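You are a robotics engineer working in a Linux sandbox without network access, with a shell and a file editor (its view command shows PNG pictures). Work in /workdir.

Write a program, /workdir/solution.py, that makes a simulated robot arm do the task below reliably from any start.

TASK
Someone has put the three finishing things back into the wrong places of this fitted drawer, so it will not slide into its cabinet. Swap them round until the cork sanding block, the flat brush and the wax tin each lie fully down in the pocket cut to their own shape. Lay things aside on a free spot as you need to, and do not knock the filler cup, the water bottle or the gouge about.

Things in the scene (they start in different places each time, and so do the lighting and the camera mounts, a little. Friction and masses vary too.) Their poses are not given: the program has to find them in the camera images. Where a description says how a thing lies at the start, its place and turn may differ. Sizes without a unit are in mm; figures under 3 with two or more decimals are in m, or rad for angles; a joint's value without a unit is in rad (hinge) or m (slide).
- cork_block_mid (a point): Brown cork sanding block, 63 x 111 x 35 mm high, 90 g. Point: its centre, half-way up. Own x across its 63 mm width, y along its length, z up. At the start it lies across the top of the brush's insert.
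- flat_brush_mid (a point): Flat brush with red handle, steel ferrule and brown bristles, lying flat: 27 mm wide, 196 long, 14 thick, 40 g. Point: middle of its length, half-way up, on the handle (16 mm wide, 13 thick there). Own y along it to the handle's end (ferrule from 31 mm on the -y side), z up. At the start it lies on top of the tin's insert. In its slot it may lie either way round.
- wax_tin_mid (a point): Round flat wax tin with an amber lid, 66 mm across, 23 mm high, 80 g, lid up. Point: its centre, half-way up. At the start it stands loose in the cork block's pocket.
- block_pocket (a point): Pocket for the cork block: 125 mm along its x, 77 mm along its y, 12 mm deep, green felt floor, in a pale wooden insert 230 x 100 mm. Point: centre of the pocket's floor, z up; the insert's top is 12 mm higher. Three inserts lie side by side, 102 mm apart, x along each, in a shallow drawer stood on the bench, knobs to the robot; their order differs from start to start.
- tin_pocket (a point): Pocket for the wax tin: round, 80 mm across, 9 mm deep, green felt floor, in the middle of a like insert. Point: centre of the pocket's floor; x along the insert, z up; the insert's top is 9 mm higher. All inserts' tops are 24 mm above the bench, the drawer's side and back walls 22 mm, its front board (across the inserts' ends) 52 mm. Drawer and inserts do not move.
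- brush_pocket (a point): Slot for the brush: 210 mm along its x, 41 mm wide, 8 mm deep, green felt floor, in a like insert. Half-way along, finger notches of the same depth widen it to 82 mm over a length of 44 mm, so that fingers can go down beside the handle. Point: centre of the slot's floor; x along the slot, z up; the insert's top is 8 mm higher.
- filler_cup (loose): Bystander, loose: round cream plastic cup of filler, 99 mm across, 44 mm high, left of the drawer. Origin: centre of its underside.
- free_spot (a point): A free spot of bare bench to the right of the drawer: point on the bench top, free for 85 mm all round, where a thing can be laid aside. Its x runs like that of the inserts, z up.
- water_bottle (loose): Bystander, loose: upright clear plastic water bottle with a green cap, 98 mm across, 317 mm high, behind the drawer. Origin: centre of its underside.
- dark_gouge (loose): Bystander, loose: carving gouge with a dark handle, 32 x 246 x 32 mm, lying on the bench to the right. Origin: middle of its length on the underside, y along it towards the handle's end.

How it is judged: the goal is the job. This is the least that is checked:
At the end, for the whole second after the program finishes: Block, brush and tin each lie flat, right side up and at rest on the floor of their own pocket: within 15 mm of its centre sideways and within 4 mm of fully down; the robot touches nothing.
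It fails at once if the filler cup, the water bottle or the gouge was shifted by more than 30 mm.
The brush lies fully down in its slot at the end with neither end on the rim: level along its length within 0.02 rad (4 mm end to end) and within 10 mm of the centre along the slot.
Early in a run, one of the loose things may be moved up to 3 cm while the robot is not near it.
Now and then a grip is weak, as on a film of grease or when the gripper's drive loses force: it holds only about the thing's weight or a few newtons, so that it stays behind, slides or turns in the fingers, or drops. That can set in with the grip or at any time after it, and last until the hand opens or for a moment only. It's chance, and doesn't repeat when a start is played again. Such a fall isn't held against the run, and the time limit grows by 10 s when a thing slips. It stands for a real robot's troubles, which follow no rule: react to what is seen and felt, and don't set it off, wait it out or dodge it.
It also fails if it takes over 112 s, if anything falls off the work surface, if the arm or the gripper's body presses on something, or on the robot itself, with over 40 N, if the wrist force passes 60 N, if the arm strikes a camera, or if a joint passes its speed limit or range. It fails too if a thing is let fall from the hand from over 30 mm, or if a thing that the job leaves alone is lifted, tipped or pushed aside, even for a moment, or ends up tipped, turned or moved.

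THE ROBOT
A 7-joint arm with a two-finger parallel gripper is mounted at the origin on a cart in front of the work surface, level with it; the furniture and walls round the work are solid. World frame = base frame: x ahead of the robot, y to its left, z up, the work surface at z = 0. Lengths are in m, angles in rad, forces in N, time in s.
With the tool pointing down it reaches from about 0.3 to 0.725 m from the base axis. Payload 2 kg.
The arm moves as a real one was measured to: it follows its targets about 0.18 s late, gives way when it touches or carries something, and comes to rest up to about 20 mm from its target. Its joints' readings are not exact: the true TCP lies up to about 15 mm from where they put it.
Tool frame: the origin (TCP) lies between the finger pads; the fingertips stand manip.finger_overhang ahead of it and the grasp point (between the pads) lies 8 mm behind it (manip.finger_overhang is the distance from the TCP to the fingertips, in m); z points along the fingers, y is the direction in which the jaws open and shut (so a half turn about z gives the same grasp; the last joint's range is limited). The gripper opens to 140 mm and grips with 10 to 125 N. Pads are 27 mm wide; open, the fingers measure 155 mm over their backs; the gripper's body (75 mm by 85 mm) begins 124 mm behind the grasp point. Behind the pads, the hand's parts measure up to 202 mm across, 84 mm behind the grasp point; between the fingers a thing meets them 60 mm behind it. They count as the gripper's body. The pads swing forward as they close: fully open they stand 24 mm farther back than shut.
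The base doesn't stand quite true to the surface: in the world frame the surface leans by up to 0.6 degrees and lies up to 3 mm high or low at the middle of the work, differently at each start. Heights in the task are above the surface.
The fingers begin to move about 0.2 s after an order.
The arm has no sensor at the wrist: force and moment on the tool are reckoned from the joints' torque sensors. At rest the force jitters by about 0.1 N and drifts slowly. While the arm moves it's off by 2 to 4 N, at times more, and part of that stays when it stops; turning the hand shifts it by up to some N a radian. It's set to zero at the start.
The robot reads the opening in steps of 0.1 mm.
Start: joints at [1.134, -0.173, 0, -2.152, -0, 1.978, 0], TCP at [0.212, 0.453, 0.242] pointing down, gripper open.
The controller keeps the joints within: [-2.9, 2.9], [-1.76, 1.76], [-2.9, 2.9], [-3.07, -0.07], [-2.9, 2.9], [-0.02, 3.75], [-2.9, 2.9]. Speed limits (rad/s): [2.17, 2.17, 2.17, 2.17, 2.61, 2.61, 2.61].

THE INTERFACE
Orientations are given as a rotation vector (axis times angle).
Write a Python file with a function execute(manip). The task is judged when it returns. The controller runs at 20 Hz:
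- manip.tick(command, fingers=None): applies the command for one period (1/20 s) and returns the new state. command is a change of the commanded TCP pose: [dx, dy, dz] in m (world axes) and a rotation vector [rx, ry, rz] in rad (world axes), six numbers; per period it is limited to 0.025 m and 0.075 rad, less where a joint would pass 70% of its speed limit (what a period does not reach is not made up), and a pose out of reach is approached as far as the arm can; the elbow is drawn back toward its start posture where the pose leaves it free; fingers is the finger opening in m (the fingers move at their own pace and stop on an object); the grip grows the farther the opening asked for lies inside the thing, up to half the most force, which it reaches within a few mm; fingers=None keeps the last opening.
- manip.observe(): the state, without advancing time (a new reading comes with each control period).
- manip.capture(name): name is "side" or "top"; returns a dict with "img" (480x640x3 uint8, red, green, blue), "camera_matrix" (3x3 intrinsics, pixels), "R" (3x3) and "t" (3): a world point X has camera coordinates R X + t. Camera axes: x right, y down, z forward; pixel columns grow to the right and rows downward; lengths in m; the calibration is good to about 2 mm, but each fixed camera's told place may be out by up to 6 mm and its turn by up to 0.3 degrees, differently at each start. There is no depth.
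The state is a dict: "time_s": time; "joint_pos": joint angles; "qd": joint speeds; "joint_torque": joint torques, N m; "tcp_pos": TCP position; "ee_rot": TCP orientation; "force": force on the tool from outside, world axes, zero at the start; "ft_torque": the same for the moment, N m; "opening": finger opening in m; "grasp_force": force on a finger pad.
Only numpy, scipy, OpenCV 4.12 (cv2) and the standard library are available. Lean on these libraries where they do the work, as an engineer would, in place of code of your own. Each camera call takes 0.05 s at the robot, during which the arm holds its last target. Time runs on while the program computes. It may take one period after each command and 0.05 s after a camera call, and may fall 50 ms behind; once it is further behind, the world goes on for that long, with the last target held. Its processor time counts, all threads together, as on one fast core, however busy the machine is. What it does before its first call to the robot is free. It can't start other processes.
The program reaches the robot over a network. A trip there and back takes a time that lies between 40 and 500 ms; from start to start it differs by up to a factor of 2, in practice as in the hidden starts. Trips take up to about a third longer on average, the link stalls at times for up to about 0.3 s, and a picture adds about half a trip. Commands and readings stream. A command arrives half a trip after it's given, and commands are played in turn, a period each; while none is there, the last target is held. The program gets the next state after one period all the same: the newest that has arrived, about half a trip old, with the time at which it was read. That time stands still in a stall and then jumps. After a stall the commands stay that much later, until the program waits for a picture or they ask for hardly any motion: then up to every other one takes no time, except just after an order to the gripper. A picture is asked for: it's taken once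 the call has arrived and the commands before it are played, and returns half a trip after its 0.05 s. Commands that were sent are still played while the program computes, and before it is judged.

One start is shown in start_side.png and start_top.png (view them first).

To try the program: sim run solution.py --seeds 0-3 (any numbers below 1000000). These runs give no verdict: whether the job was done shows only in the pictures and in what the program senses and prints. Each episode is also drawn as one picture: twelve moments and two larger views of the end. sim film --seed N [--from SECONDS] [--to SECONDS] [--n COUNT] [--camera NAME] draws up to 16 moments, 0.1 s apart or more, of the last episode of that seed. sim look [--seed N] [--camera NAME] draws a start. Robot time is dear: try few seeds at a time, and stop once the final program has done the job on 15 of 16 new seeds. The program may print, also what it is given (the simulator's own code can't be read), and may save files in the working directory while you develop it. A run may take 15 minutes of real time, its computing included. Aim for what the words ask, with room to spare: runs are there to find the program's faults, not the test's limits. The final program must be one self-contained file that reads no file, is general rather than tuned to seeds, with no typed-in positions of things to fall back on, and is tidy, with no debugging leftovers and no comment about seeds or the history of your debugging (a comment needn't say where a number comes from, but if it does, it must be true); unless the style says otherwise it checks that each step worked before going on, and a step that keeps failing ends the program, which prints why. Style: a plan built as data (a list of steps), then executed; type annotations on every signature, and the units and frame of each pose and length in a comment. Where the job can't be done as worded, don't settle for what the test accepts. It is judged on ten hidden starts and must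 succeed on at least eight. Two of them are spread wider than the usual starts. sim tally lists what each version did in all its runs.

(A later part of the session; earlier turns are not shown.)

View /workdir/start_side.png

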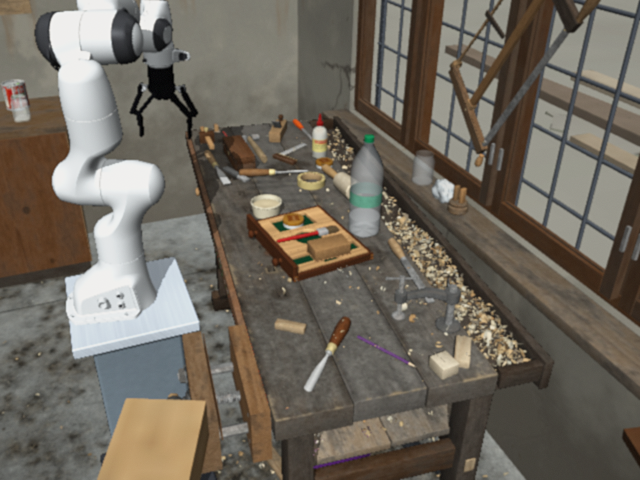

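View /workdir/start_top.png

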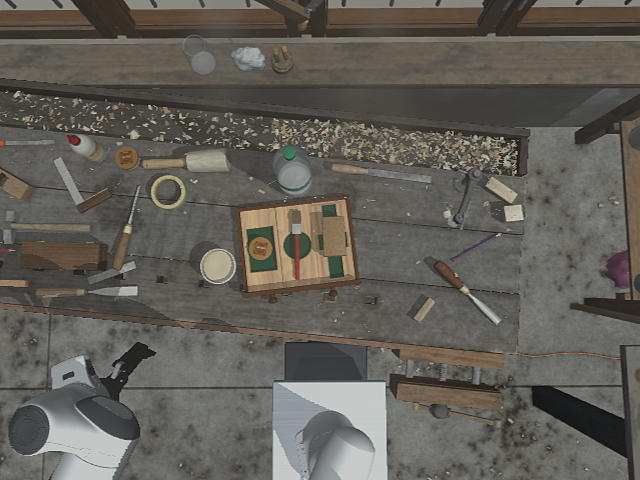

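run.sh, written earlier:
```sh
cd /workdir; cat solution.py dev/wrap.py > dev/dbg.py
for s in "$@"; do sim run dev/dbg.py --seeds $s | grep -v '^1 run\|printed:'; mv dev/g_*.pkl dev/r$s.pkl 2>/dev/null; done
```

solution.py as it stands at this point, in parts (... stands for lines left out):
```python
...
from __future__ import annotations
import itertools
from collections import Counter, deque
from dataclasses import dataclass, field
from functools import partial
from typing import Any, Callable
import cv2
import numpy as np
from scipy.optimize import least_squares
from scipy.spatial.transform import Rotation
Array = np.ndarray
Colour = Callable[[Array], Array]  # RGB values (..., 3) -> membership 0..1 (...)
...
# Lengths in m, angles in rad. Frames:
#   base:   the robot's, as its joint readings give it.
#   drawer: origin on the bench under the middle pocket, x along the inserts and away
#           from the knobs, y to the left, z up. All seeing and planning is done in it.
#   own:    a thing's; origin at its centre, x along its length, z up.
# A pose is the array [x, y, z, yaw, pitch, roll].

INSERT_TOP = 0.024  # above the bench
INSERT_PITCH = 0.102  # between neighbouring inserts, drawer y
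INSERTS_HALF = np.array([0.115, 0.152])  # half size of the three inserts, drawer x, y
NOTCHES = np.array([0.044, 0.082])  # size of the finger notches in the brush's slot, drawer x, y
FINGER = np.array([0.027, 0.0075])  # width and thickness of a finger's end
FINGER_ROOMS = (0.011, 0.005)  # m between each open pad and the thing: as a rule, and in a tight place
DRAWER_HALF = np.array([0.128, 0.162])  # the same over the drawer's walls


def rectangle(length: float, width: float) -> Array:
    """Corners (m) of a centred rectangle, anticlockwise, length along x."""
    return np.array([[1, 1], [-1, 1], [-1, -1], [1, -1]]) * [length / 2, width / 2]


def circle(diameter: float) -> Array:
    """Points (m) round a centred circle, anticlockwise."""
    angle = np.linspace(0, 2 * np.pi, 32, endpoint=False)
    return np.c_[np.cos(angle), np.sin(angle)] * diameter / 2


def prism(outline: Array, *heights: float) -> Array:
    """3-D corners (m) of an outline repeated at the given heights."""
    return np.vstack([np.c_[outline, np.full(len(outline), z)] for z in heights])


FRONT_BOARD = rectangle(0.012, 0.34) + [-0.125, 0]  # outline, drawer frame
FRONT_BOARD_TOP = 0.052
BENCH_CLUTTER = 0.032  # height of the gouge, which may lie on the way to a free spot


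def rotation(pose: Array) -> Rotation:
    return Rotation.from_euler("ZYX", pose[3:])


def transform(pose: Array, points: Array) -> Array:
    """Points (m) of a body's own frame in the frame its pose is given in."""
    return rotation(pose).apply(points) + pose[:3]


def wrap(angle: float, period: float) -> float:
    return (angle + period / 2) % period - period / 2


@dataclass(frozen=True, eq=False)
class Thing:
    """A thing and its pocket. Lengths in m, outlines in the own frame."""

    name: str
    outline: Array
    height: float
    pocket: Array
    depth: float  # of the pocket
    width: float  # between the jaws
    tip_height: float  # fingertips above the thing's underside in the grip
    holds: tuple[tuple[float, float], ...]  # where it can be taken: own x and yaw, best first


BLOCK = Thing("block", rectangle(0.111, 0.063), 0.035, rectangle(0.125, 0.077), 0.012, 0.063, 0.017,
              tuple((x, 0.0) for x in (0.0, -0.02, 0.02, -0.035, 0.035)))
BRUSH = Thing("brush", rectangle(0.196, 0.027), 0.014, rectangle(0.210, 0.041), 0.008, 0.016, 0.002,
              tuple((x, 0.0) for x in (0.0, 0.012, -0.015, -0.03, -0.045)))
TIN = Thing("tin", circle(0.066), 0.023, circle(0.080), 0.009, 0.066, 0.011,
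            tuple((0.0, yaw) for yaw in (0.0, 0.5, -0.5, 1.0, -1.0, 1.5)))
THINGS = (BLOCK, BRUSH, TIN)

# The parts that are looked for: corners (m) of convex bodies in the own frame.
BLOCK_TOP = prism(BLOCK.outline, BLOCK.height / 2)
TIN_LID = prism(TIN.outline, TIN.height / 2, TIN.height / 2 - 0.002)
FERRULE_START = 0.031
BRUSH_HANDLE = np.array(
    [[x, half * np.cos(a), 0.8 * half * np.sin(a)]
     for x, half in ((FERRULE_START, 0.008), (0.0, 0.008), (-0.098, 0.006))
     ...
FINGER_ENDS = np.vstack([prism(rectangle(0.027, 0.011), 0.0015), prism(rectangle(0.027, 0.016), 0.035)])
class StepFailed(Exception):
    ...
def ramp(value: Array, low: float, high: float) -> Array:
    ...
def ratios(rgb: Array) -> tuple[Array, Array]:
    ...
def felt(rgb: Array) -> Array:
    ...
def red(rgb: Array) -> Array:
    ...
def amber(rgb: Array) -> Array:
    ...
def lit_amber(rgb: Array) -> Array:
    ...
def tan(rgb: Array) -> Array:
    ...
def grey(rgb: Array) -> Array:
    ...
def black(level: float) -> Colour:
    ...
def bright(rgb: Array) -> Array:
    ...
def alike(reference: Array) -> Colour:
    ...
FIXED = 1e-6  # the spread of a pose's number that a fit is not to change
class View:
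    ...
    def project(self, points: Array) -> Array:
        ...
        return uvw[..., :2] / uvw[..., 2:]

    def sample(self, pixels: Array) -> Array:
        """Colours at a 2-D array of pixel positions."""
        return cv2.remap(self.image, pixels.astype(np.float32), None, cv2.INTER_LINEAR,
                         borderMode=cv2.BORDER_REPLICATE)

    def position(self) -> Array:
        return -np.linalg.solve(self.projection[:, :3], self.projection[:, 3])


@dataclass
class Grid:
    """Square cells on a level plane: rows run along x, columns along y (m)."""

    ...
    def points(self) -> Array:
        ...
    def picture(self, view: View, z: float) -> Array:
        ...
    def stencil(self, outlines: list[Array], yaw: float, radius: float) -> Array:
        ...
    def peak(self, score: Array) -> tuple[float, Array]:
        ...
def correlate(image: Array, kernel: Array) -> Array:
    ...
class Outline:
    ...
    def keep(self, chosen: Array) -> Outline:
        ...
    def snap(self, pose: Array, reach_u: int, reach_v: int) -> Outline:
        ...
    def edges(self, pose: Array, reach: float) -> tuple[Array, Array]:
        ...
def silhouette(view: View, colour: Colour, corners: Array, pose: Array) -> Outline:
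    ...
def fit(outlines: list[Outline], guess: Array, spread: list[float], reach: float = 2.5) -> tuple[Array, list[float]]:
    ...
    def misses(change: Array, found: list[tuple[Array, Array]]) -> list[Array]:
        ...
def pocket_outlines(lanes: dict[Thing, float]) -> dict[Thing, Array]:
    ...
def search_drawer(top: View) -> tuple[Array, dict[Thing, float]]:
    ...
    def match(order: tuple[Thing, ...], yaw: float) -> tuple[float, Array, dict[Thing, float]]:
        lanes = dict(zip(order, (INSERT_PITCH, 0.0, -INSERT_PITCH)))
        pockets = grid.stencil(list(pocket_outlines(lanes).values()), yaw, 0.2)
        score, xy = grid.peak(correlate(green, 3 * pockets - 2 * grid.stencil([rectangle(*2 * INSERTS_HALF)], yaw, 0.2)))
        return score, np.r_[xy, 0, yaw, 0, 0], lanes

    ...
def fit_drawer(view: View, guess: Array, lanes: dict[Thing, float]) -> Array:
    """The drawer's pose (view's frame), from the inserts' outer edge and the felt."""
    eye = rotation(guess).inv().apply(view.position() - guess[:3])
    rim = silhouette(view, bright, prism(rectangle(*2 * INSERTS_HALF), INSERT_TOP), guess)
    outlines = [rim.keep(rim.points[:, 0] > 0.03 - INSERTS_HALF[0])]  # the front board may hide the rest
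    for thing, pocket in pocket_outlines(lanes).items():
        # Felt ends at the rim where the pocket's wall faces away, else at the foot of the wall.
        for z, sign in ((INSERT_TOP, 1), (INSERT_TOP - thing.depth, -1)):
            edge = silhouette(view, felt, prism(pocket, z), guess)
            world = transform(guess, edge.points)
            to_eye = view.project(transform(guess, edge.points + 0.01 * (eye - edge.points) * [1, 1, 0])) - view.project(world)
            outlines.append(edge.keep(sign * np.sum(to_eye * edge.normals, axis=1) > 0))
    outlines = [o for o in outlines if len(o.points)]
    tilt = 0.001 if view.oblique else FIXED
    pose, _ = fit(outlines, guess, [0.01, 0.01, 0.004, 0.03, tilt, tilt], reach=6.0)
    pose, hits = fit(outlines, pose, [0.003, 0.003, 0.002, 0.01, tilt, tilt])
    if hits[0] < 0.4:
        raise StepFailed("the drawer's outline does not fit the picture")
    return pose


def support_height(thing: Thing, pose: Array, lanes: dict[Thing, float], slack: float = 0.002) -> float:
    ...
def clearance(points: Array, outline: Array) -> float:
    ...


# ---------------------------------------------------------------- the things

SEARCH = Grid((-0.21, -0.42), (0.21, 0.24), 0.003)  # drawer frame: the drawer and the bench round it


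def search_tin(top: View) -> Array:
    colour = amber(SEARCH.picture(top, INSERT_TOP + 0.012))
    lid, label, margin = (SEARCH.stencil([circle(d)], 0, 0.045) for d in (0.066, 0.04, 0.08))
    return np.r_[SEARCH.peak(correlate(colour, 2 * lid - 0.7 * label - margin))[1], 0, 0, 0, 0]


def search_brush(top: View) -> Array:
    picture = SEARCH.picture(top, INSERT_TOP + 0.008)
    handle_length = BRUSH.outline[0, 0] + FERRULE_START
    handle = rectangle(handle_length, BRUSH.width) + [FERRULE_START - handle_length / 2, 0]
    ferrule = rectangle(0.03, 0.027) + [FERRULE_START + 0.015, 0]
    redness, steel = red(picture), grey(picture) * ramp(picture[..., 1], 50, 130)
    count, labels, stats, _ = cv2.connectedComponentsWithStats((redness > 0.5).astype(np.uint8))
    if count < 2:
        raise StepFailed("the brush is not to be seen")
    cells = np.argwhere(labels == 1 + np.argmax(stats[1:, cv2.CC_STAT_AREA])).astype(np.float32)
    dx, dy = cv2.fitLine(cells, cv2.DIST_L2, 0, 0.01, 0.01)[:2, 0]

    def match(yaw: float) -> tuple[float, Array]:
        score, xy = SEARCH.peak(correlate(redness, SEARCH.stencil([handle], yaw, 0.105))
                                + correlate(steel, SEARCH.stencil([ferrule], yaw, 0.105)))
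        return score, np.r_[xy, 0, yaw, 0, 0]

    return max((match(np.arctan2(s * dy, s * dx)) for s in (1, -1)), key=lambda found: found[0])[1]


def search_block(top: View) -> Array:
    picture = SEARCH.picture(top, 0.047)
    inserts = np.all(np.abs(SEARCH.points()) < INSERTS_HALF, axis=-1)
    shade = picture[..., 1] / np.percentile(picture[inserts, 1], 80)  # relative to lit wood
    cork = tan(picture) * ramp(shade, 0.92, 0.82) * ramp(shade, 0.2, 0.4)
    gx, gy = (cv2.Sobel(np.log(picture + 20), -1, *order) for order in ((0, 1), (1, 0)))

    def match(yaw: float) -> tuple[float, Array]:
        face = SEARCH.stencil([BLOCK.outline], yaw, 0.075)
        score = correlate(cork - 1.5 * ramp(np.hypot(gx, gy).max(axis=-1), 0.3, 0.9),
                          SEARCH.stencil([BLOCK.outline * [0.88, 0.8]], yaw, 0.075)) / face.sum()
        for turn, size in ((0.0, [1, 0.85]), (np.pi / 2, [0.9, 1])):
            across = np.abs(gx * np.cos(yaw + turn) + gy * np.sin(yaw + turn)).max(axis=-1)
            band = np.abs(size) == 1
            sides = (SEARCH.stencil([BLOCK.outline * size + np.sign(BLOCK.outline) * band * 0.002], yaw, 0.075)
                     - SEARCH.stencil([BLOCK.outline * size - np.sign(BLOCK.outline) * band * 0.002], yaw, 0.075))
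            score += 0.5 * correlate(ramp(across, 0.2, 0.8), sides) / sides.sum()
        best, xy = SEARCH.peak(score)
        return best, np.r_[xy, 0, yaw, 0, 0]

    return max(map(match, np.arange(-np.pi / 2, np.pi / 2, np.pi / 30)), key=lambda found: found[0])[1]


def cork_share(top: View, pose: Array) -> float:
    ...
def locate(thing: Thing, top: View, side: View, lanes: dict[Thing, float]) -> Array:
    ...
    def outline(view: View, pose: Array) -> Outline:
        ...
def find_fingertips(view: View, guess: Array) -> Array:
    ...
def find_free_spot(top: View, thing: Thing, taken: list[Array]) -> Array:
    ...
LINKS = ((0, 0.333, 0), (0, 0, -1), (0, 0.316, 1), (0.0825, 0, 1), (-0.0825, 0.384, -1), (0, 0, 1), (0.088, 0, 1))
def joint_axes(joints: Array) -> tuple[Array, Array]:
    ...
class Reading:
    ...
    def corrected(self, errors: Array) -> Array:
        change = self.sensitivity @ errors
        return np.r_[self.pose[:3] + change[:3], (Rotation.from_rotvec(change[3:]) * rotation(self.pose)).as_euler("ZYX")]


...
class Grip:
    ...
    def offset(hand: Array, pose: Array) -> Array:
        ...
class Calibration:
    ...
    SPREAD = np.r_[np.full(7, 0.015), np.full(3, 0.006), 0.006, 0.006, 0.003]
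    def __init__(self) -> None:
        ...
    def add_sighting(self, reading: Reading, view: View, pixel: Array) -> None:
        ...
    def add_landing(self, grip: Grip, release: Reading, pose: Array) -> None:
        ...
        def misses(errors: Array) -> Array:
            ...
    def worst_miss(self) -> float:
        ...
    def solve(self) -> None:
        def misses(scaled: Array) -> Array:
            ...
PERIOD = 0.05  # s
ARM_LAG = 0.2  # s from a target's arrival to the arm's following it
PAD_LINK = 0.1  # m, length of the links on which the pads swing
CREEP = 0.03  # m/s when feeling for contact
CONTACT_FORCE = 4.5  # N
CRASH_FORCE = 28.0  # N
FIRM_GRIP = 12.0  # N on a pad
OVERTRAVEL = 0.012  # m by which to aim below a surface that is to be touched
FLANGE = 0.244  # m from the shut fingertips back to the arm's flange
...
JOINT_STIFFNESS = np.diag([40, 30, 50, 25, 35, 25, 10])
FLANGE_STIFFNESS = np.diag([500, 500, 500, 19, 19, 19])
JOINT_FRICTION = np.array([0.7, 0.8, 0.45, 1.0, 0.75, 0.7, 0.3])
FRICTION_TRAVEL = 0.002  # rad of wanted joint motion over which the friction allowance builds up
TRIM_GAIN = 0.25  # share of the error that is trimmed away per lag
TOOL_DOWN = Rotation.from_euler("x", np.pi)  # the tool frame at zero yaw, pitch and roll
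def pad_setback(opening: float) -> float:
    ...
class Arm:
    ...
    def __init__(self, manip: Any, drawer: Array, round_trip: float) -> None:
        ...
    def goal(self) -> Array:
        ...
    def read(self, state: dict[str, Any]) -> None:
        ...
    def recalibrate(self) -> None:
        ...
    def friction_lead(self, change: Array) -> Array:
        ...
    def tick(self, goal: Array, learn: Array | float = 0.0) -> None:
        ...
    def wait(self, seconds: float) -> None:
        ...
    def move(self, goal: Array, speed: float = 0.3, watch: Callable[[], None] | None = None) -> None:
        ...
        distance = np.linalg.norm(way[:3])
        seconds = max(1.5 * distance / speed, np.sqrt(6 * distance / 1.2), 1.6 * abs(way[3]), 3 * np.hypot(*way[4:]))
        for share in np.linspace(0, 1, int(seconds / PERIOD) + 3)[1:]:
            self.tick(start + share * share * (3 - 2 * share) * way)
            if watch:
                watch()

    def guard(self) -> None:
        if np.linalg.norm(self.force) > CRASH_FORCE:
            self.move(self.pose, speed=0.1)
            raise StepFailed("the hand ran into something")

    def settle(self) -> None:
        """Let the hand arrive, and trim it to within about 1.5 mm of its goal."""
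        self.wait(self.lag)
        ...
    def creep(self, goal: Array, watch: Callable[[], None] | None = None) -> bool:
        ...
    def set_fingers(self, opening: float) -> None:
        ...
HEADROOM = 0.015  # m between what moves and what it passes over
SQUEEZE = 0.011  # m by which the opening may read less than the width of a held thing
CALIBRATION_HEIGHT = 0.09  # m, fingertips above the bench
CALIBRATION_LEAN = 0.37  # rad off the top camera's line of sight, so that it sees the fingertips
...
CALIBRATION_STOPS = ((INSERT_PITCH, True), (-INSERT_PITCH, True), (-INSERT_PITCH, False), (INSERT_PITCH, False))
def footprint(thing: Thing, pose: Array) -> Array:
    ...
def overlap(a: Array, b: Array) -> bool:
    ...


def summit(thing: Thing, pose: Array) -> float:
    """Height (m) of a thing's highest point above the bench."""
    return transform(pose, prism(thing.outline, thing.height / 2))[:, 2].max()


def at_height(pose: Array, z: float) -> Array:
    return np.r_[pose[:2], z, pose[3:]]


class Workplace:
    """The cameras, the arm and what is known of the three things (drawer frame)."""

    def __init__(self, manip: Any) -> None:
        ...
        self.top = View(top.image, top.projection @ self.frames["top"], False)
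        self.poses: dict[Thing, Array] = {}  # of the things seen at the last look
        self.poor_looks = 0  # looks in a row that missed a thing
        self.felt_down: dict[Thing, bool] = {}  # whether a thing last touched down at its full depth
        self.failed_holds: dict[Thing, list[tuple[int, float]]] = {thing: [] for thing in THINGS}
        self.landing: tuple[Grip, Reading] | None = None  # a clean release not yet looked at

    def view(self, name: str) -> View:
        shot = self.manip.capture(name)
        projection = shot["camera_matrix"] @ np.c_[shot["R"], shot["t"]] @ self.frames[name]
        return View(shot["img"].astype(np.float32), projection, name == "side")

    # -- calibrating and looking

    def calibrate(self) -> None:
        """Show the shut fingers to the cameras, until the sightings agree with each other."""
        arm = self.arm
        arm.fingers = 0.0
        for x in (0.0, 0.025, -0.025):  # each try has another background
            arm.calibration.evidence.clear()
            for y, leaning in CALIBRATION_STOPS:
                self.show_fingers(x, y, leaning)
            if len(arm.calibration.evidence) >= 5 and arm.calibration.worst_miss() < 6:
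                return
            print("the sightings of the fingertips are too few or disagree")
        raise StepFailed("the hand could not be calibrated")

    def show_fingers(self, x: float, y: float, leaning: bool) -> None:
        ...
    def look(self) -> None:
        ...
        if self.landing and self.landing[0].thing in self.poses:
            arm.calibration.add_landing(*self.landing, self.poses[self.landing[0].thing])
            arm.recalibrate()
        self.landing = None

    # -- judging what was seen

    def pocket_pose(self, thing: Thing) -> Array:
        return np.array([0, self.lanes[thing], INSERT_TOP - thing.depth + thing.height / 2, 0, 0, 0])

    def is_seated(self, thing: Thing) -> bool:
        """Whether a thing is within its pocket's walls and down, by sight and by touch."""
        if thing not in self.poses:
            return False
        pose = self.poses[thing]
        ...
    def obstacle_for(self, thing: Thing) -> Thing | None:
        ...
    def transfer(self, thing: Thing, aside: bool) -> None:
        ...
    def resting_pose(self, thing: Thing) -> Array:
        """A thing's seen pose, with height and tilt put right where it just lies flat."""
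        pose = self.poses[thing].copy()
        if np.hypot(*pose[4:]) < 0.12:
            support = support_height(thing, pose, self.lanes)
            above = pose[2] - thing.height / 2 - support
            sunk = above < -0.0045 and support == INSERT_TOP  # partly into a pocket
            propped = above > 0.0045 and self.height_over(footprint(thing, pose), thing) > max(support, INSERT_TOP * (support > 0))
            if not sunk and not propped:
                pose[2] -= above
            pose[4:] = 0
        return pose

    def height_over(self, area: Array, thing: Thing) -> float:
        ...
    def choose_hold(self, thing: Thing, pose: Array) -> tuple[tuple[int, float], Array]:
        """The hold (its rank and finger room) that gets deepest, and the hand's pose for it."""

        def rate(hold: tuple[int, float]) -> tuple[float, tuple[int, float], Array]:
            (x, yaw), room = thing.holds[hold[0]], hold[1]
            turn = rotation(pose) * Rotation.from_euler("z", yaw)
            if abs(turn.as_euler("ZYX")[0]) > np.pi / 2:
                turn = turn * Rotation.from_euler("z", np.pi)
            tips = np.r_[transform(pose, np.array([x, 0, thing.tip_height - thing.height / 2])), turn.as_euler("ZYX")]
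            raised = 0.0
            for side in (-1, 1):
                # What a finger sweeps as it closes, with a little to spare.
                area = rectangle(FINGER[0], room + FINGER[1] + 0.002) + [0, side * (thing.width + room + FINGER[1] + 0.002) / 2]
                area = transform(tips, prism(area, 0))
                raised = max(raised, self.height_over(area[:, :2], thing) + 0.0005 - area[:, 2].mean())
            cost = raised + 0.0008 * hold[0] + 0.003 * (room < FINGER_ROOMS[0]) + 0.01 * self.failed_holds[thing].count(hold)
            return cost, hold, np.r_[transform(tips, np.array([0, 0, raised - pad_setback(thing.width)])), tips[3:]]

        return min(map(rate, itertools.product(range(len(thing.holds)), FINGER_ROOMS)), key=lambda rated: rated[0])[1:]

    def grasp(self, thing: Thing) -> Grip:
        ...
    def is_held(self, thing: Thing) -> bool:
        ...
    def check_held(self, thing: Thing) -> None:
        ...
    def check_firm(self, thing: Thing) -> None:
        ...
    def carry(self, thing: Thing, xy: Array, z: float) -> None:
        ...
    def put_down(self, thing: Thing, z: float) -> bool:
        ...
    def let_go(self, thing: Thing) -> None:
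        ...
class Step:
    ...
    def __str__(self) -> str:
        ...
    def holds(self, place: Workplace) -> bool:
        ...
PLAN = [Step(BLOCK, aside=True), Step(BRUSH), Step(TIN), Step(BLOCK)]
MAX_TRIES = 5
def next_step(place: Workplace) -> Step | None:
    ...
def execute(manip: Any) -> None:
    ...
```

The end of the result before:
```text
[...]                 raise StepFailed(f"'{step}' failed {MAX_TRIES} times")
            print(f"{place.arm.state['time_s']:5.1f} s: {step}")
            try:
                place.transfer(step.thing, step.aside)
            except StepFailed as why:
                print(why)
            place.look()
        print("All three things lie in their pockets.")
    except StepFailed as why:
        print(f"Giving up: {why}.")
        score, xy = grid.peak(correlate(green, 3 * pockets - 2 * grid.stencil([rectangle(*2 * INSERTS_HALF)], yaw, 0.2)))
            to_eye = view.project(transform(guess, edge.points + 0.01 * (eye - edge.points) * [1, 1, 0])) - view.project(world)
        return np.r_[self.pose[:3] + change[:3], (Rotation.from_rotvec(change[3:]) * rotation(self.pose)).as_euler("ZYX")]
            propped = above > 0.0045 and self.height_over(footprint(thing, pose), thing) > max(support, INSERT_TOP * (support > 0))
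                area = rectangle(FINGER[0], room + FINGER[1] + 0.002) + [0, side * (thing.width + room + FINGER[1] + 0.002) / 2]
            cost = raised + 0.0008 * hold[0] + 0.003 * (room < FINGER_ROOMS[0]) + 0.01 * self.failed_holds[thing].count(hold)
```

```bash
cd /workdir; cat dev/ed.py - <<'E' | python3 -
B("def wrap(","@dataclass(frozen=True, eq=False)","")
B("INSERT_TOP = 0.024","def rectangle",'''INSERT_TOP = 0.024  # above the bench
INSERT_PITCH = 0.102  # between neighbouring inserts, drawer y
INSERTS_HALF = np.array([0.115, 0.152])  # half size of the three inserts together, drawer x, y
DRAWER_HALF = np.array([0.128, 0.162])  # the same over the drawer's walls
NOTCHES = np.array([0.044, 0.082])  # size of the finger notches in the brush's slot, drawer x, y
FRONT_BOARD_TOP = 0.052  # above the bench
BENCH_CLUTTER = 0.032  # height of the gouge, which may lie on the way to a free spot
FINGER = np.array([0.027, 0.0075])  # width and thickness of a finger's end
FINGER_ROOMS = (0.011, 0.005)  # between each open pad and the thing: as a rule, and in a tight place


''')
B("FRONT_BOARD = rectangle","def rotation(","")
B("BLOCK = Thing(","THINGS =",'''BLOCK = Thing("block", outline=rectangle(0.111, 0.063), height=0.035,
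              pocket=rectangle(0.125, 0.077), depth=0.012, width=0.063, tip_height=0.017,
              holds=tuple((x, 0.0) for x in (0.0, -0.02, 0.02, -0.035, 0.035)))
BRUSH = Thing("brush", outline=rectangle(0.196, 0.027), height=0.014,
              pocket=rectangle(0.210, 0.041), depth=0.008, width=0.016, tip_height=0.002,
              holds=tuple((x, 0.0) for x in (0.0, 0.012, -0.015, -0.03, -0.045)))
TIN = Thing("tin", outline=circle(0.066), height=0.023,
            pocket=circle(0.080), depth=0.009, width=0.066, tip_height=0.011,
            holds=tuple((0.0, yaw) for yaw in (0.0, 0.5, -0.5, 1.0, -1.0, 1.5)))
''')
R("THINGS = (BLOCK, BRUSH, TIN)\n","THINGS = (BLOCK, BRUSH, TIN)\nFRONT_BOARD = rectangle(0.012, 0.34) + [-0.125, 0]  # outline, drawer frame\n")
R("        score, xy = grid.peak(correlate(green, 3 * pockets - 2 * grid.stencil([rectangle(*2 * INSERTS_HALF)], yaw, 0.2)))\n",
"        inserts = grid.stencil([rectangle(*2 * INSERTS_HALF)], yaw, 0.2)\n        score, xy = grid.peak(correlate(green, 3 * pockets - 2 * inserts))\n")
B("            world = transform(guess, edge.points)","            outlines.append(edge.keep",'''            nearer = edge.points + 0.01 * (eye - edge.points) * [1, 1, 0]
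            to_eye = view.project(transform(guess, nearer)) - view.project(transform(guess, edge.points))
''')
R('''        return np.r_[self.pose[:3] + change[:3], (Rotation.from_rotvec(change[3:]) * rotation(self.pose)).as_euler("ZYX")]''',
'''        turned = Rotation.from_rotvec(change[3:]) * rotation(self.pose)
        return np.r_[self.pose[:3] + change[:3], turned.as_euler("ZYX")]''')
R('''            propped = above > 0.0045 and self.height_over(footprint(thing, pose), thing) > max(support, INSERT_TOP * (support > 0))
''','''            ground = INSERT_TOP if support > 0 else 0.0
            propped = above > 0.0045 and self.height_over(footprint(thing, pose), thing) > ground
''')
B("            raised = 0.0\n","            return cost, hold",'''            sweep = room + FINGER[1] + 0.002  # of a finger as it closes, with a little to spare
            raised = 0.0
            for side in (-1, 1):
                area = transform(tips, prism(rectangle(FINGER[0], sweep) + [0, side * (thing.width + sweep) / 2], 0))
                raised = max(raised, self.height_over(area[:, :2], thing) + 0.0005 - area[:, 2].mean())
            failures = self.failed_holds[thing].count(hold)
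            cost = raised + 0.0008 * hold[0] + 0.003 * (room < FINGER_ROOMS[0]) + 0.01 * failures
''')
R('''The hold (its rank and finger room) that gets deepest, and the hand's pose for it.''','''The hold (its rank, and finger room in m) that gets deepest, and the hand's pose for it.''')
R("            arm.calibration.evidence.clear()\n","            arm.calibration.evidence.clear()\n            arm.recalibrate()\n")
R('''    def pocket_pose(self, thing: Thing) -> Array:
''','''    def pocket_pose(self, thing: Thing) -> Array:
        """A thing's pose (drawer frame) when it lies down in the middle of its pocket."""
''')
R('''def at_height(pose: Array, z: float) -> Array:
''','''def at_height(pose: Array, z: float) -> Array:
    """The same pose at height z (m)."""
''')
R('''    def position(self) -> Array:
''','''    def position(self) -> Array:
        """Where the camera stands (m), in the frame that it projects."""
''')
R('''def search_tin(top: View) -> Array:
''','''def search_tin(top: View) -> Array:
    """Rough pose (drawer frame, without height): a ring of amber round the label."""
''')
R('''def search_brush(top: View) -> Array:
''','''def search_brush(top: View) -> Array:
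    """Rough pose (drawer frame, without height): a red bar with steel at one end."""
''')
R('''def search_block(top: View) -> Array:
''','''def search_block(top: View) -> Array:
    """Rough pose (drawer frame, without height): an even, sharp-edged patch darker than the wood."""
''')
R('''    def guard(self) -> None:
''','''    def guard(self) -> None:
        """Stop pushing and fail the step if the hand meets a large force."""
''')
R('''    def view(self, name: str) -> View:
''','''    def view(self, name: str) -> View:
        """A new picture; it projects the drawer frame once the cameras are registered."""
''')
W()
E
awk 'length>120' solution.py; sed -n 335,790p solution.py; bash dev/run.sh 123
```

```bash
cd /workdir; sim run solution.py --seeds 2000-2003
```

```text
    outlines = [rim.keep(rim.points[:, 0] > 0.03 - INSERTS_HALF[0])]  # the front board may hide the rest
    for thing, pocket in pocket_outlines(lanes).items():
        # Felt ends at the rim where the pocket's wall faces away, else at the foot of the wall.
        for z, sign in ((INSERT_TOP, 1), (INSERT_TOP - thing.depth, -1)):
            edge = silhouette(view, felt, prism(pocket, z), guess)
            nearer = edge.points + 0.01 * (eye - edge.points) * [1, 1, 0]
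            to_eye = view.project(transform(guess, nearer)) - view.project(transform(guess, edge.points))
            outlines.append(edge.keep(sign * np.sum(to_eye * edge.normals, axis=1) > 0))
    outlines = [o for o in outlines if len(o.points)]
    tilt = 0.001 if view.oblique else FIXED
    pose, _ = fit(outlines, guess, [0.01, 0.01, 0.004, 0.03, tilt, tilt], reach=6.0)
    pose, hits = fit(outlines, pose, [0.003, 0.003, 0.002, 0.01, tilt, tilt])
    if hits[0] < 0.4:
        raise StepFailed("the drawer's outline does not fit the picture")
    return pose


def support_height(thing: Thing, pose: Array, lanes: dict[Thing, float], slack: float = 0.002) -> float:
    """Height (m) of what a level thing would lie on at this pose (drawer frame)."""
    corners = transform(np.r_[pose[:4], 0, 0], prism(thing.outline, 0))[:, :2]
    if np.any(np.abs(pose[:2]) > DRAWER_HALF):
        return 0.0
    for owner, pocket in pocket_outlines(lanes).items():
        if clearance(corners, pocket) > -slack:
            return INSERT_TOP - owner.depth
    return INSERT_TOP


def clearance(points: Array, outline: Array) -> float:
    """How far (m) the outermost of some points lies inside an outline."""
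    contour = (outline * 1000).astype(np.float32)
    return min(cv2.pointPolygonTest(contour, (float(x), float(y)), True) for x, y in points * 1000) / 1000


# ---------------------------------------------------------------- the things

SEARCH = Grid((-0.21, -0.42), (0.21, 0.24), 0.003)  # drawer frame: the drawer and the bench round it


def search_tin(top: View) -> Array:
    """Rough pose (drawer frame, without height): a ring of amber round the label."""
    colour = amber(SEARCH.picture(top, INSERT_TOP + 0.012))
    lid, label, margin = (SEARCH.stencil([circle(d)], 0, 0.045) for d in (0.066, 0.04, 0.08))
    return np.r_[SEARCH.peak(correlate(colour, 2 * lid - 0.7 * label - margin))[1], 0, 0, 0, 0]


def search_brush(top: View) -> Array:
    """Rough pose (drawer frame, without height): a red bar with steel at one end."""
    picture = SEARCH.picture(top, INSERT_TOP + 0.008)
    handle_length = BRUSH.outline[0, 0] + FERRULE_START
    handle = rectangle(handle_length, BRUSH.width) + [FERRULE_START - handle_length / 2, 0]
    ferrule = rectangle(0.03, 0.027) + [FERRULE_START + 0.015, 0]
    redness, steel = red(picture), grey(picture) * ramp(picture[..., 1], 50, 130)
    count, labels, stats, _ = cv2.connectedComponentsWithStats((redness > 0.5).astype(np.uint8))
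    if count < 2:
        raise StepFailed("the brush is not to be seen")
    cells = np.argwhere(labels == 1 + np.argmax(stats[1:, cv2.CC_STAT_AREA])).astype(np.float32)
    dx, dy = cv2.fitLine(cells, cv2.DIST_L2, 0, 0.01, 0.01)[:2, 0]

    def match(yaw: float) -> tuple[float, Array]:
        score, xy = SEARCH.peak(correlate(redness, SEARCH.stencil([handle], yaw, 0.105))
                                + correlate(steel, SEARCH.stencil([ferrule], yaw, 0.105)))
        return score, np.r_[xy, 0, yaw, 0, 0]

    return max((match(np.arctan2(s * dy, s * dx)) for s in (1, -1)), key=lambda found: found[0])[1]


def search_block(top: View) -> Array:
    """Rough pose (drawer frame, without height): an even, sharp-edged patch darker than the wood."""
    picture = SEARCH.picture(top, 0.047)
    inserts = np.all(np.abs(SEARCH.points()) < INSERTS_HALF, axis=-1)
    shade = picture[..., 1] / np.percentile(picture[inserts, 1], 80)  # relative to lit wood
    cork = tan(picture) * ramp(shade, 0.92, 0.82) * ramp(shade, 0.2, 0.4)
    gx, gy = (cv2.Sobel(np.log(picture + 20), -1, *order) for order in ((0, 1), (1, 0)))

    def match(yaw: float) -> tuple[float, Array]:
        face = SEARCH.stencil([BLOCK.outline], yaw, 0.075)
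        score = correlate(cork - 1.5 * ramp(np.hypot(gx, gy).max(axis=-1), 0.3, 0.9),
                          SEARCH.stencil([BLOCK.outline * [0.88, 0.8]], yaw, 0.075)) / face.sum()
        for turn, size in ((0.0, [1, 0.85]), (np.pi / 2, [0.9, 1])):
            across = np.abs(gx * np.cos(yaw + turn) + gy * np.sin(yaw + turn)).max(axis=-1)
            band = np.abs(size) == 1
            sides = (SEARCH.stencil([BLOCK.outline * size + np.sign(BLOCK.outline) * band * 0.002], yaw, 0.075)
                     - SEARCH.stencil([BLOCK.outline * size - np.sign(BLOCK.outline) * band * 0.002], yaw, 0.075))
            score += 0.5 * correlate(ramp(across, 0.2, 0.8), sides) / sides.sum()
        best, xy = SEARCH.peak(score)
        return best, np.r_[xy, 0, yaw, 0, 0]

    return max(map(match, np.arange(-np.pi / 2, np.pi / 2, np.pi / 30)), key=lambda found: found[0])[1]


def cork_share(top: View, pose: Array) -> float:
    """How much of the block's top face would be cork-coloured if it lay at this pose (drawer frame)."""
    face = Grid((-0.048, -0.024), (0.049, 0.025), 0.006).points().reshape(-1, 2)
    return float(np.mean(tan(top.sample(top.project(transform(pose, prism(face, BLOCK.height / 2)))[None])) > 0.3))


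def locate(thing: Thing, top: View, side: View, lanes: dict[Thing, float]) -> Array:
    """A thing's pose in the drawer frame: its place from above, its height from the side."""
    # The search, the part to fit, its colour from above and from the side, and the pose's spread.
    search, corners, colours, spread = {
        BLOCK: (search_block, BLOCK_TOP, None, [0.01, 0.01, 0.01, 0.1, 0.05, 0.03]),
        BRUSH: (search_brush, BRUSH_HANDLE, (red, red), [0.01, 0.01, 0.01, 0.1, 0.05, FIXED]),
        TIN: (search_tin, TIN_LID, (amber, lit_amber), [0.01, 0.01, 0.01, FIXED, FIXED, FIXED]),
    }[thing]

    def outline(view: View, pose: Array) -> Outline:
        if colours:
            return silhouette(view, colours[view.oblique], corners, pose)
        middle = view.sample(view.project(transform(pose, corners * [0.5, 0.4, 1]))[None])[0]
        return silhouette(view, alike(np.median(middle, axis=0)), corners, pose)

    pose = search(top)
    pose[2] = support_height(thing, pose, lanes, slack=0.004) + thing.height / 2
    level = [*spread[:2], FIXED, spread[3], FIXED, FIXED]
    starts = [pose + [0, 0, 0, turn, 0, 0] for turn in ((0, -0.08, 0.08) if thing is BLOCK else (0,))]
    pose, _ = max((fit([outline(top, start).snap(start, 2, 2)], start, level) for start in starts), key=lambda f: f[1])
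    pose[2] = support_height(thing, pose, lanes) + thing.height / 2
    profile = outline(side, pose)
    profile = profile.keep(np.abs(profile.normals[:, 1]) > 0.6).snap(pose, 0, 4)
    pose, hits = fit([outline(top, pose), profile], pose, spread)
    if hits[0] < 0.45 or (thing is BLOCK and cork_share(top, pose) < 0.8):
        raise StepFailed(f"the {thing.name} is not to be seen lying right side up")
    return pose


def find_fingertips(view: View, guess: Array) -> Array:
    """Pixel of the shut fingers' tips, which lie within about 30 mm of the guess (drawer frame)."""
    u, v = view.project(transform(guess, np.array([0, 0, 0.03])))
    around = cv2.blur(cv2.getRectSubPix(view.image, (31, 31), (u, v)), (3, 3))
    outline = silhouette(view, black(np.percentile(around.max(axis=-1), 6)), FINGER_ENDS, guess)
    outline = outline.keep(outline.points[:, 2] < FINGER_ENDS[:, 2].max() - 1e-4)
    pose, (hits,) = fit([outline.snap(guess, 11, 11)], guess, [0.02, 0.02, 0.02, FIXED, FIXED, FIXED])
    if hits < 0.5:
        raise StepFailed("the fingertips are not to be seen")
    return view.project(pose[:3])


def find_free_spot(top: View, thing: Thing, taken: list[Array]) -> Array:
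    """Drawer x, y (m) of bare bench right of the drawer for a thing, clear of the `taken` outlines."""
    grid = Grid((-0.25, -0.5), (0.28, -0.1), 0.003)
    picture = cv2.medianBlur(grid.picture(top, 0.01), 3)
    xy = grid.points()
    on_drawer = np.all(np.abs(xy) < DRAWER_HALF, axis=-1)
    bench = np.median(picture[~on_drawer], axis=0)
    tint = np.ptp(np.log((picture + 15) / (bench + 15)), axis=-1)
    clutter = np.uint8((tint > 0.15) | (picture[..., 1] > 1.4 * bench[1]))
    _, labels, stats, _ = cv2.connectedComponentsWithStats(clutter)
    clutter[stats[labels, cv2.CC_STAT_AREA] * grid.cell**2 < 0.02**2] = 0  # shavings do not count
    clutter[on_drawer] = 1
    for outline in taken:
        cv2.fillConvexPoly(clutter, np.int32((outline - grid.low)[:, ::-1] / grid.cell), 1)
    fingers = rectangle(FINGER[0], thing.width + 2 * (FINGER_ROOMS[0] + FINGER[1]))
    blocked = cv2.dilate(clutter, np.uint8(grid.stencil([thing.outline, fingers], 0, 0.11) > 0.5))
    margin = cv2.distanceTransform(1 - blocked, cv2.DIST_L2, 5) * grid.cell
    allowed = (xy[..., 0] > -0.1) & (xy[..., 0] < 0.15) & (xy[..., 1] > -0.36) & (margin > 0.003)
    if not allowed.any():
        raise StepFailed("there is no free spot right of the drawer")
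    detour = np.hypot(xy[..., 0], xy[..., 1] + DRAWER_HALF[1])
    return grid.peak(np.where(allowed, np.minimum(margin, 0.03) - 0.1 * detour, -1))[1]


# ---------------------------------------------------------------- hand-eye calibration

# The arm's links as modified Denavit-Hartenberg rows: a (m), d (m), alpha (quarter turns).
LINKS = ((0, 0.333, 0), (0, 0, -1), (0, 0.316, 1), (0.0825, 0, 1), (-0.0825, 0.384, -1), (0, 0, 1), (0.088, 0, 1))


def joint_axes(joints: Array) -> tuple[Array, Array]:
    """A point (m) on each joint's axis and its direction, in the base frame."""
    turn, point, points, directions = np.eye(3), np.zeros(3), [], []
    twists = Rotation.from_euler("XZ", np.c_[np.array(LINKS)[:, 2] * np.pi / 2, joints]).as_matrix()
    for (a, d, _), twist in zip(LINKS, twists):
        point = point + a * turn[:, 0]
        turn = turn @ twist
        point = point + d * turn[:, 2]
        points.append(point)
        directions.append(turn[:, 2])
    return np.array(points), np.array(directions)


@dataclass
class Reading:
    """Where the joint readings put the shut fingertips."""

    pose: Array  # drawer frame
    sensitivity: Array  # 6 x 13: shift (m) and turn (rad) of the true pose per calibration error

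    def corrected(self, errors: Array) -> Array:
        change = self.sensitivity @ errors
        turned = Rotation.from_rotvec(change[3:]) * rotation(self.pose)
        return np.r_[self.pose[:3] + change[:3], turned.as_euler("ZYX")]


@dataclass
class Grip:
    """How a thing was taken."""

    thing: Thing
    seen: Array  # the thing's pose beforehand, drawer frame
    reading: Reading  # of the hand as the fingers closed

    @staticmethod
    def offset(hand: Array, pose: Array) -> Array:
        """The hand's offset (m, hand's axes) from a thing's centre."""
        return rotation(hand).inv().apply((hand - pose)[:3])


class Calibration:
    """Seven joint offsets (rad) and the drawer frame's shift (m) and turn (rad), fitted to evidence."""

    SPREAD = np.r_[np.full(7, 0.015), np.full(3, 0.006), 0.006, 0.006, 0.003]

    def __init__(self) -> None:
        self.errors = np.zeros(13)
        self.evidence: list[Callable[[Array], Array]] = []  # errors -> misses in standard deviations

    def add_sighting(self, reading: Reading, view: View, pixel: Array) -> None:
        """The fingertips were seen at this pixel."""
        self.evidence.append(lambda e: (view.project(reading.pose[:3] + reading.sensitivity[:3] @ e) - pixel) / 0.25)

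    def add_landing(self, grip: Grip, release: Reading, pose: Array) -> None:
        """A thing taken in this grip and let go at this reading was then seen at this pose."""

        def misses(errors: Array) -> Array:
            before = grip.offset(grip.reading.corrected(errors), grip.seen)
            after = grip.offset(release.corrected(errors), pose)
            # The jaws centre a thing between them; along the pads it stays where it was taken.
            return np.array([(after[0] - before[0]) / 0.002, after[1] / 0.0012])

        if abs(misses(self.errors)[0]) < 3:  # else it has slipped on the way
            self.evidence.append(misses)

    def worst_miss(self) -> float:
        return max(np.abs(item(self.errors)).max() for item in self.evidence)

    def solve(self) -> None:
        def misses(scaled: Array) -> Array:
            return np.concatenate([scaled, *(item(scaled * self.SPREAD) for item in self.evidence)])

        self.errors = self.SPREAD * least_squares(misses, self.errors / self.SPREAD, loss="soft_l1",
                                                  f_scale=1.5, ftol=1e-4, max_nfev=30).x


# ---------------------------------------------------------------- the arm

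PERIOD = 0.05  # s
ARM_LAG = 0.2  # s from a target's arrival to the arm's following it
PAD_LINK = 0.1  # m, length of the links on which the pads swing
CREEP = 0.03  # m/s when feeling for contact
CONTACT_FORCE = 4.5  # N
CRASH_FORCE = 28.0  # N
FIRM_GRIP = 12.0  # N on a pad
OVERTRAVEL = 0.012  # m by which to aim below a surface that is to be touched
FLANGE = 0.244  # m from the shut fingertips back to the arm's flange
# An approximate model of the arm's give: stiffness at the joints (N m/rad) and at the flange
# (N/m, N m/rad), and the joints' dry friction (N m).
JOINT_STIFFNESS = np.diag([40, 30, 50, 25, 35, 25, 10])
FLANGE_STIFFNESS = np.diag([500, 500, 500, 19, 19, 19])
JOINT_FRICTION = np.array([0.7, 0.8, 0.45, 1.0, 0.75, 0.7, 0.3])
FRICTION_TRAVEL = 0.002  # rad of wanted joint motion over which the friction allowance builds up
TRIM_GAIN = 0.25  # share of the error that is trimmed away per lag
TOOL_DOWN = Rotation.from_euler("x", np.pi)  # the tool frame at zero yaw, pitch and roll


def pad_setback(opening: float) -> float:
    """How far (m) the pads stand behind their shut position at this opening (m)."""
    return PAD_LINK * (1 - np.sqrt(1 - (opening / (2 * PAD_LINK) - 0.049) ** 2))


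class Arm:
    """Moves the point where the fingertips are when shut; poses are in the drawer frame.

    Friction leaves the arm short of its target, so the target leads by what each joint's
    friction takes, plus a trim that is learnt from the readings during slow motion.
    """

    def __init__(self, manip: Any, drawer: Array, round_trip: float) -> None:
        """`drawer` is the drawer's pose in the base frame, `round_trip` the link's delay (s)."""
        self.manip = manip
        self.origin, self.turn = drawer[:3], rotation(drawer)
        self.lag = ARM_LAG + round_trip  # s from a command to its showing in the readings
        self.calibration = Calibration()
        self.fingers: float | None = None  # opening asked for, m
        self.trim = np.zeros(6)
        self.sliding = np.zeros(7)  # -1..1, the way each joint was last asked to go
        self.lead = np.zeros(6)
        self.forces: deque[Array] = deque(maxlen=3)
        self.read(manip.observe())
        self.sent = self.pose  # the controller's target, in terms of the joint readings
        self.goals = [self.pose]

    @property
    def goal(self) -> Array:
        return self.goals[-1]

    def read(self, state: dict[str, Any]) -> None:
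        """Take in a state: sets `force`, `reading` and the calibrated `pose`."""
        if not self.forces or state["time_s"] > self.state["time_s"]:
            self.forces.append(state["force"])
        self.state = state
        self.force = np.median(self.forces, axis=0)  # N, base axes, without the spike of a touchdown
        tool = Rotation.from_rotvec(state["ee_rot"])
        tips = state["tcp_pos"] + tool.apply([0, 0, self.manip.finger_overhang])
        points, axes = joint_axes(state["joint_pos"])
        back = self.turn.inv()
        pose = np.r_[back.apply(tips - self.origin), (back * tool * TOOL_DOWN.inv()).as_euler("ZYX")]
        shifts = np.vstack([back.apply(np.cross(axes, tips - points)), np.eye(3), np.cross(np.eye(3), pose[:3])])
        turns = np.vstack([back.apply(axes), np.zeros((3, 3)), np.eye(3)])
        self.reading = Reading(pose, np.hstack([shifts, turns]).T)
        self.pose = self.reading.corrected(self.calibration.errors)

    def recalibrate(self) -> None:
        """Refit the calibration without moving the hand."""
        before = self.pose
        self.calibration.solve()
        self.read(self.state)
        self.goals = [self.goal + self.pose - before]

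    def friction_lead(self, change: Array) -> Array:
        """The offset of the target pose that overcomes friction, given the wanted change of pose."""
        heading = Rotation.from_euler("z", -self.pose[3]).as_matrix()
        shift, turn = np.split(self.reading.sensitivity[:, :7], 2)
        jacobian = np.vstack([shift, (heading @ turn)[::-1]])  # joints -> pose
        at_flange = np.vstack([shift + np.cross(turn.T, rotation(self.pose).apply([0, 0, FLANGE])).T, turn])
        stiffness = JOINT_STIFFNESS + at_flange.T @ FLANGE_STIFFNESS @ at_flange
        self.sliding = np.clip(self.sliding + np.linalg.pinv(jacobian) @ change / FRICTION_TRAVEL, -1, 1)
        return jacobian @ np.linalg.solve(stiffness, JOINT_FRICTION * self.sliding)

    def tick(self, goal: Array, learn: Array | float = 0.0) -> None:
        """One period towards the goal; `learn` (0 or 1) says which of the six trims may change."""
        advance = goal - self.goal
        self.goals = self.goals[-1 - round(self.lag / PERIOD):] + [goal]
        correction = learn * TRIM_GAIN * PERIOD / self.lag * (self.goals[0] - self.pose)
        self.trim += correction
        self.lead += 0.5 * (self.friction_lead(advance + correction) - self.lead)
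        target = goal + self.trim + self.lead - (self.pose - self.reading.pose)
        tcp = np.array([0, 0, self.manip.finger_overhang])
        step = transform(target, tcp) - transform(self.sent, tcp)
        twist = (rotation(target) * rotation(self.sent).inv()).as_rotvec()
        self.read(self.manip.tick(self.turn.apply([step, twist]).ravel(), self.fingers))
        self.sent = target

    def wait(self, seconds: float) -> None:
        for _ in range(round(seconds / PERIOD)):
            self.tick(self.goal)

    def move(self, goal: Array, speed: float = 0.3, watch: Callable[[], None] | None = None) -> None:
        """A smooth straight move with this peak speed (m/s); `watch` may raise to stop it."""
        start = self.goal
        way = goal - start
        distance = np.linalg.norm(way[:3])
        seconds = max(1.5 * distance / speed, np.sqrt(6 * distance / 1.2), 1.6 * abs(way[3]), 3 * np.hypot(*way[4:]))
        for share in np.linspace(0, 1, int(seconds / PERIOD) + 3)[1:]:
            self.tick(start + share * share * (3 - 2 * share) * way)
            if watch:
                watch()

    def guard(self) -> None:
        """Stop pushing and fail the step if the hand meets a large force."""
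        if np.linalg.norm(self.force) > CRASH_FORCE:
            self.move(self.pose, speed=0.1)
            raise StepFailed("the hand ran into something")

    def settle(self) -> None:
        """Let the hand arrive, and trim it to within about 1.5 mm of its goal."""
        self.wait(self.lag)
        for _ in range(round(4 * self.lag / PERIOD)):
            self.tick(self.goal, 1.0)
            self.guard()
            if np.abs((self.pose - self.goal) * [1, 1, 0.3, 0.1, 0.05, 0.05]).max() < 0.0015:
                return

    def creep(self, goal: Array, watch: Callable[[], None] | None = None) -> bool:
        """Go slowly down to the goal; on touching something stop, ease off and return True."""
        start, unloaded = self.goal, self.force[2]
        count = max(1, round(np.linalg.norm((goal - start)[:3]) / CREEP / PERIOD))
        for i in range(1, count + round(5 * self.lag / PERIOD)):
            late = i > count + self.lag / PERIOD
            self.tick(start + min(i / count, 1) * (goal - start), np.array([1, 1, late, 1, 1, 1]))
            self.guard()
            if watch:
                watch()
            early = self.pose[2] > goal[2] + OVERTRAVEL + 0.004  # a touch up here has to be firmer to count
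            if self.force[2] - unloaded > CONTACT_FORCE * (1.8 if early else 1):
                self.move(np.r_[self.goal[:2], self.pose[2], self.goal[3:]])
                return True
            if i >= count and self.pose[2] < goal[2] + 0.001:
                break
        return False

    def set_fingers(self, opening: float) -> None:
        """Order an opening (m) and wait until it is reached or the pads press on something."""
        closing = opening < self.state["opening"]
        self.fingers = opening
        for _ in range(round((self.lag + 1.0) / PERIOD)):
            self.tick(self.goal)
            if abs(self.state["opening"] - opening) < 0.002 or (closing and self.state["grasp_force"] > FIRM_GRIP):
                return


# ---------------------------------------------------------------- the workplace

HEADROOM = 0.015  # m between what moves and what it passes over
SQUEEZE = 0.011  # m by which the opening may read less than the width of a held thing
CALIBRATION_HEIGHT = 0.09  # m, fingertips above the bench
CALIBRATION_LEAN = 0.37  # rad off the top camera's line of sight, so that it sees the fingertips
# Where the fingers are shown: drawer y (m), and whether the hand leans back.
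CALIBRATION_STOPS = ((INSERT_PITCH, True), (-INSERT_PITCH, True), (-INSERT_PITCH, False), (INSERT_PITCH, False))


def footprint(thing: Thing, pose: Array) -> Array:
    """The outline (m, drawer frame) that a thing covers at this pose."""
    return transform(pose, prism(thing.outline, 0))[:, :2]


def overlap(a: Array, b: Array) -> bool:
    """Whether the convex hulls of two sets of points (m) share more than a sliver."""
    hulls = [cv2.convexHull(np.float32(points * 1000)) for points in (a, b)]
    return cv2.intersectConvexConvex(*hulls)[0] > 4


def summit(thing: Thing, pose: Array) -> float:
    """Height (m) of a thing's highest point above the bench."""
    return transform(pose, prism(thing.outline, thing.height / 2))[:, 2].max()


def at_height(pose: Array, z: float) -> Array:
    """The same pose at height z (m)."""
    return np.r_[pose[:2], z, pose[3:]]


class Workplace:
    """The cameras, the arm and what is known of the three things (drawer frame)."""

    def __init__(self, manip: Any) -> None:
        self.manip = manip
        self.frames = {"top": np.eye(4), "side": np.eye(4)}  # drawer frame -> each camera's told world
        started = manip.observe()["time_s"]
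        top, side = self.view("top"), self.view("side")
        round_trip = max(0.0, manip.observe()["time_s"] - started - 2 * PERIOD) / 3
        guess, self.lanes = search_drawer(top)
        drawer = fit_drawer(top, guess, self.lanes)
        for name, pose in (("top", drawer), ("side", fit_drawer(side, drawer, self.lanes))):
            self.frames[name][:3] = np.c_[rotation(pose).as_matrix(), pose[:3]]
        self.arm = Arm(manip, at_height(drawer, 0.0), round_trip)
        self.top = View(top.image, top.projection @ self.frames["top"], False)
        self.poses: dict[Thing, Array] = {}  # of the things seen at the last look
        self.poor_looks = 0  # looks in a row that missed a thing
        self.felt_down: dict[Thing, bool] = {}  # whether a thing last touched down at its full depth
        self.failed_holds: dict[Thing, list[tuple[int, float]]] = {thing: [] for thing in THINGS}
        self.landing: tuple[Grip, Reading] | None = None  # a clean release not yet looked at

    def view(self, name: str) -> View:
        """A new picture; it projects the drawer frame once the cameras are registered."""
        shot = self.manip.capture(name)
seed 123: ran (72.32 s, 1.94 s of it while the program computed)
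  peaks (forces smoothed over 0.04 s; joint_speed as a share of its limit): {'wrist_N': 9.09, 'joint_speed': 0.39}
       drawer [469.9 -52.9   0. ] lag 0.26 err [  2.2   8.4   5.1  -0.4  14.  -21.6   0.    3.    3.6  -3.   -3.    0.3  -0.3] res [ 0.1 -0.   0.   0.4  0.9 -0.3 -0.4  1.2  0.3  0.4  0.1 -0.3]
       look block [  15.  -101.    11.5  -64.6   31.3  -27.7] | brush [   0.9  -99.6    8.2 -181.8  -42.4   -0. ] | tin [ -1.2 205.2  -2.8   0.   -0.    0. ]
     11.3 s: block aside
       grasp err [-1.9  0.  -2.9 -0.2  2.4 -0.6] open 61.4 F 39
       put goal [-101.8 -326. ] dz -2.8 err [ 1.2  1.1 -2.2  0.6 -3.6  0.6] F 27
       look block [-100.3 -426.2  -11.1   18.7   -0.1  -22. ]
     26.6 s: brush into its pocket
       grasp err [-1.8 -0.1 -0.2  2.4  2.3 -2.3] open 12.1 F 33
       put goal [-1.8  0. ] dz 0.3 err [ 1.6 -1.2 -0.1 -1.1 -6.5 -0.3] F 65
       look brush [  1.9  -0.3  -0.2   0.5 -49.3   0. ]
     39.0 s: tin into its pocket
       grasp err [-0.5  0.5  1.7  4.4 -2.1 -0.8] open 60.4 F 64
       put goal [  -1.5 -102. ] dz -0.5 err [ 1.3 -0.  -0.1  1.7 -6.5 -0.2] F 65
       look tin [ 1.   0.7 -0.3  0.   0.  -0. ]
     51.6 s: block into its pocket
       grasp err [ 0.6  0.9  1.8  0.5 -3.4  1.7] open 59.7 F 63
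       put goal [ -0.4 102. ] dz -0.6 err [ 0.7  0.2 -0.1 -0.4 -4.7 -1.3] F 64
       look block [  1.5  -1.   -0.5  11.   -1.3 -16.3]
    All three things lie in their pockets.
seed 123 drawn, picture: /workdir/pics/film_75_123.png
```

```text
seed 2000: ran (70.21 s, 2.11 s of it while the program computed)
  peaks (forces smoothed over 0.04 s; joint_speed as a share of its limit): {'wrist_N': 10.75, 'joint_speed': 0.44}
  printed:
     10.1 s: block aside
     22.9 s: brush into its pocket
     36.8 s: tin into its pocket
    the tin slipped out of the fingers
     43.7 s: tin into its pocket
     55.1 s: block into its pocket
    All three things lie in their pockets.
seed 2001: ran (63.93 s, 1.85 s of it while the program computed)
  peaks (forces smoothed over 0.04 s; joint_speed as a share of its limit): {'wrist_N': 10.3, 'joint_speed': 0.49}
  printed:
     10.3 s: block aside
     24.4 s: brush into its pocket
     35.8 s: tin into its pocket
     47.8 s: block into its pocket
    All three things lie in their pockets.
seed 2002: ran (65.11 s, 1.85 s of it while the program computed)
  peaks (forces smoothed over 0.04 s; joint_speed as a share of its limit): {'wrist_N': 9.69, 'joint_speed': 0.41}
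  printed:
     10.1 s: block aside
     24.5 s: brush into its pocket
     36.1 s: tin into its pocket
     48.9 s: block into its pocket
    All three things lie in their pockets.
seed 2003: ran (65.71 s, 1.82 s of it while the program computed)
  peaks (forces smoothed over 0.04 s; joint_speed as a share of its limit): {'wrist_N': 9.46, 'joint_speed': 0.48}
  printed:
     10.4 s: block aside
     23.7 s: brush into its pocket
     36.5 s: tin into its pocket
     48.5 s: block into its pocket
    All three things lie in their pockets.
seed 2000 drawn, picture: /workdir/pics/film_79_2000.png
seed 2001 drawn, picture: /workdir/pics/film_79_2001.png
seed 2002 drawn, picture: /workdir/pics/film_79_2002.png
seed 2003 drawn, picture: /workdir/pics/film_79_2003.png
4 run
```

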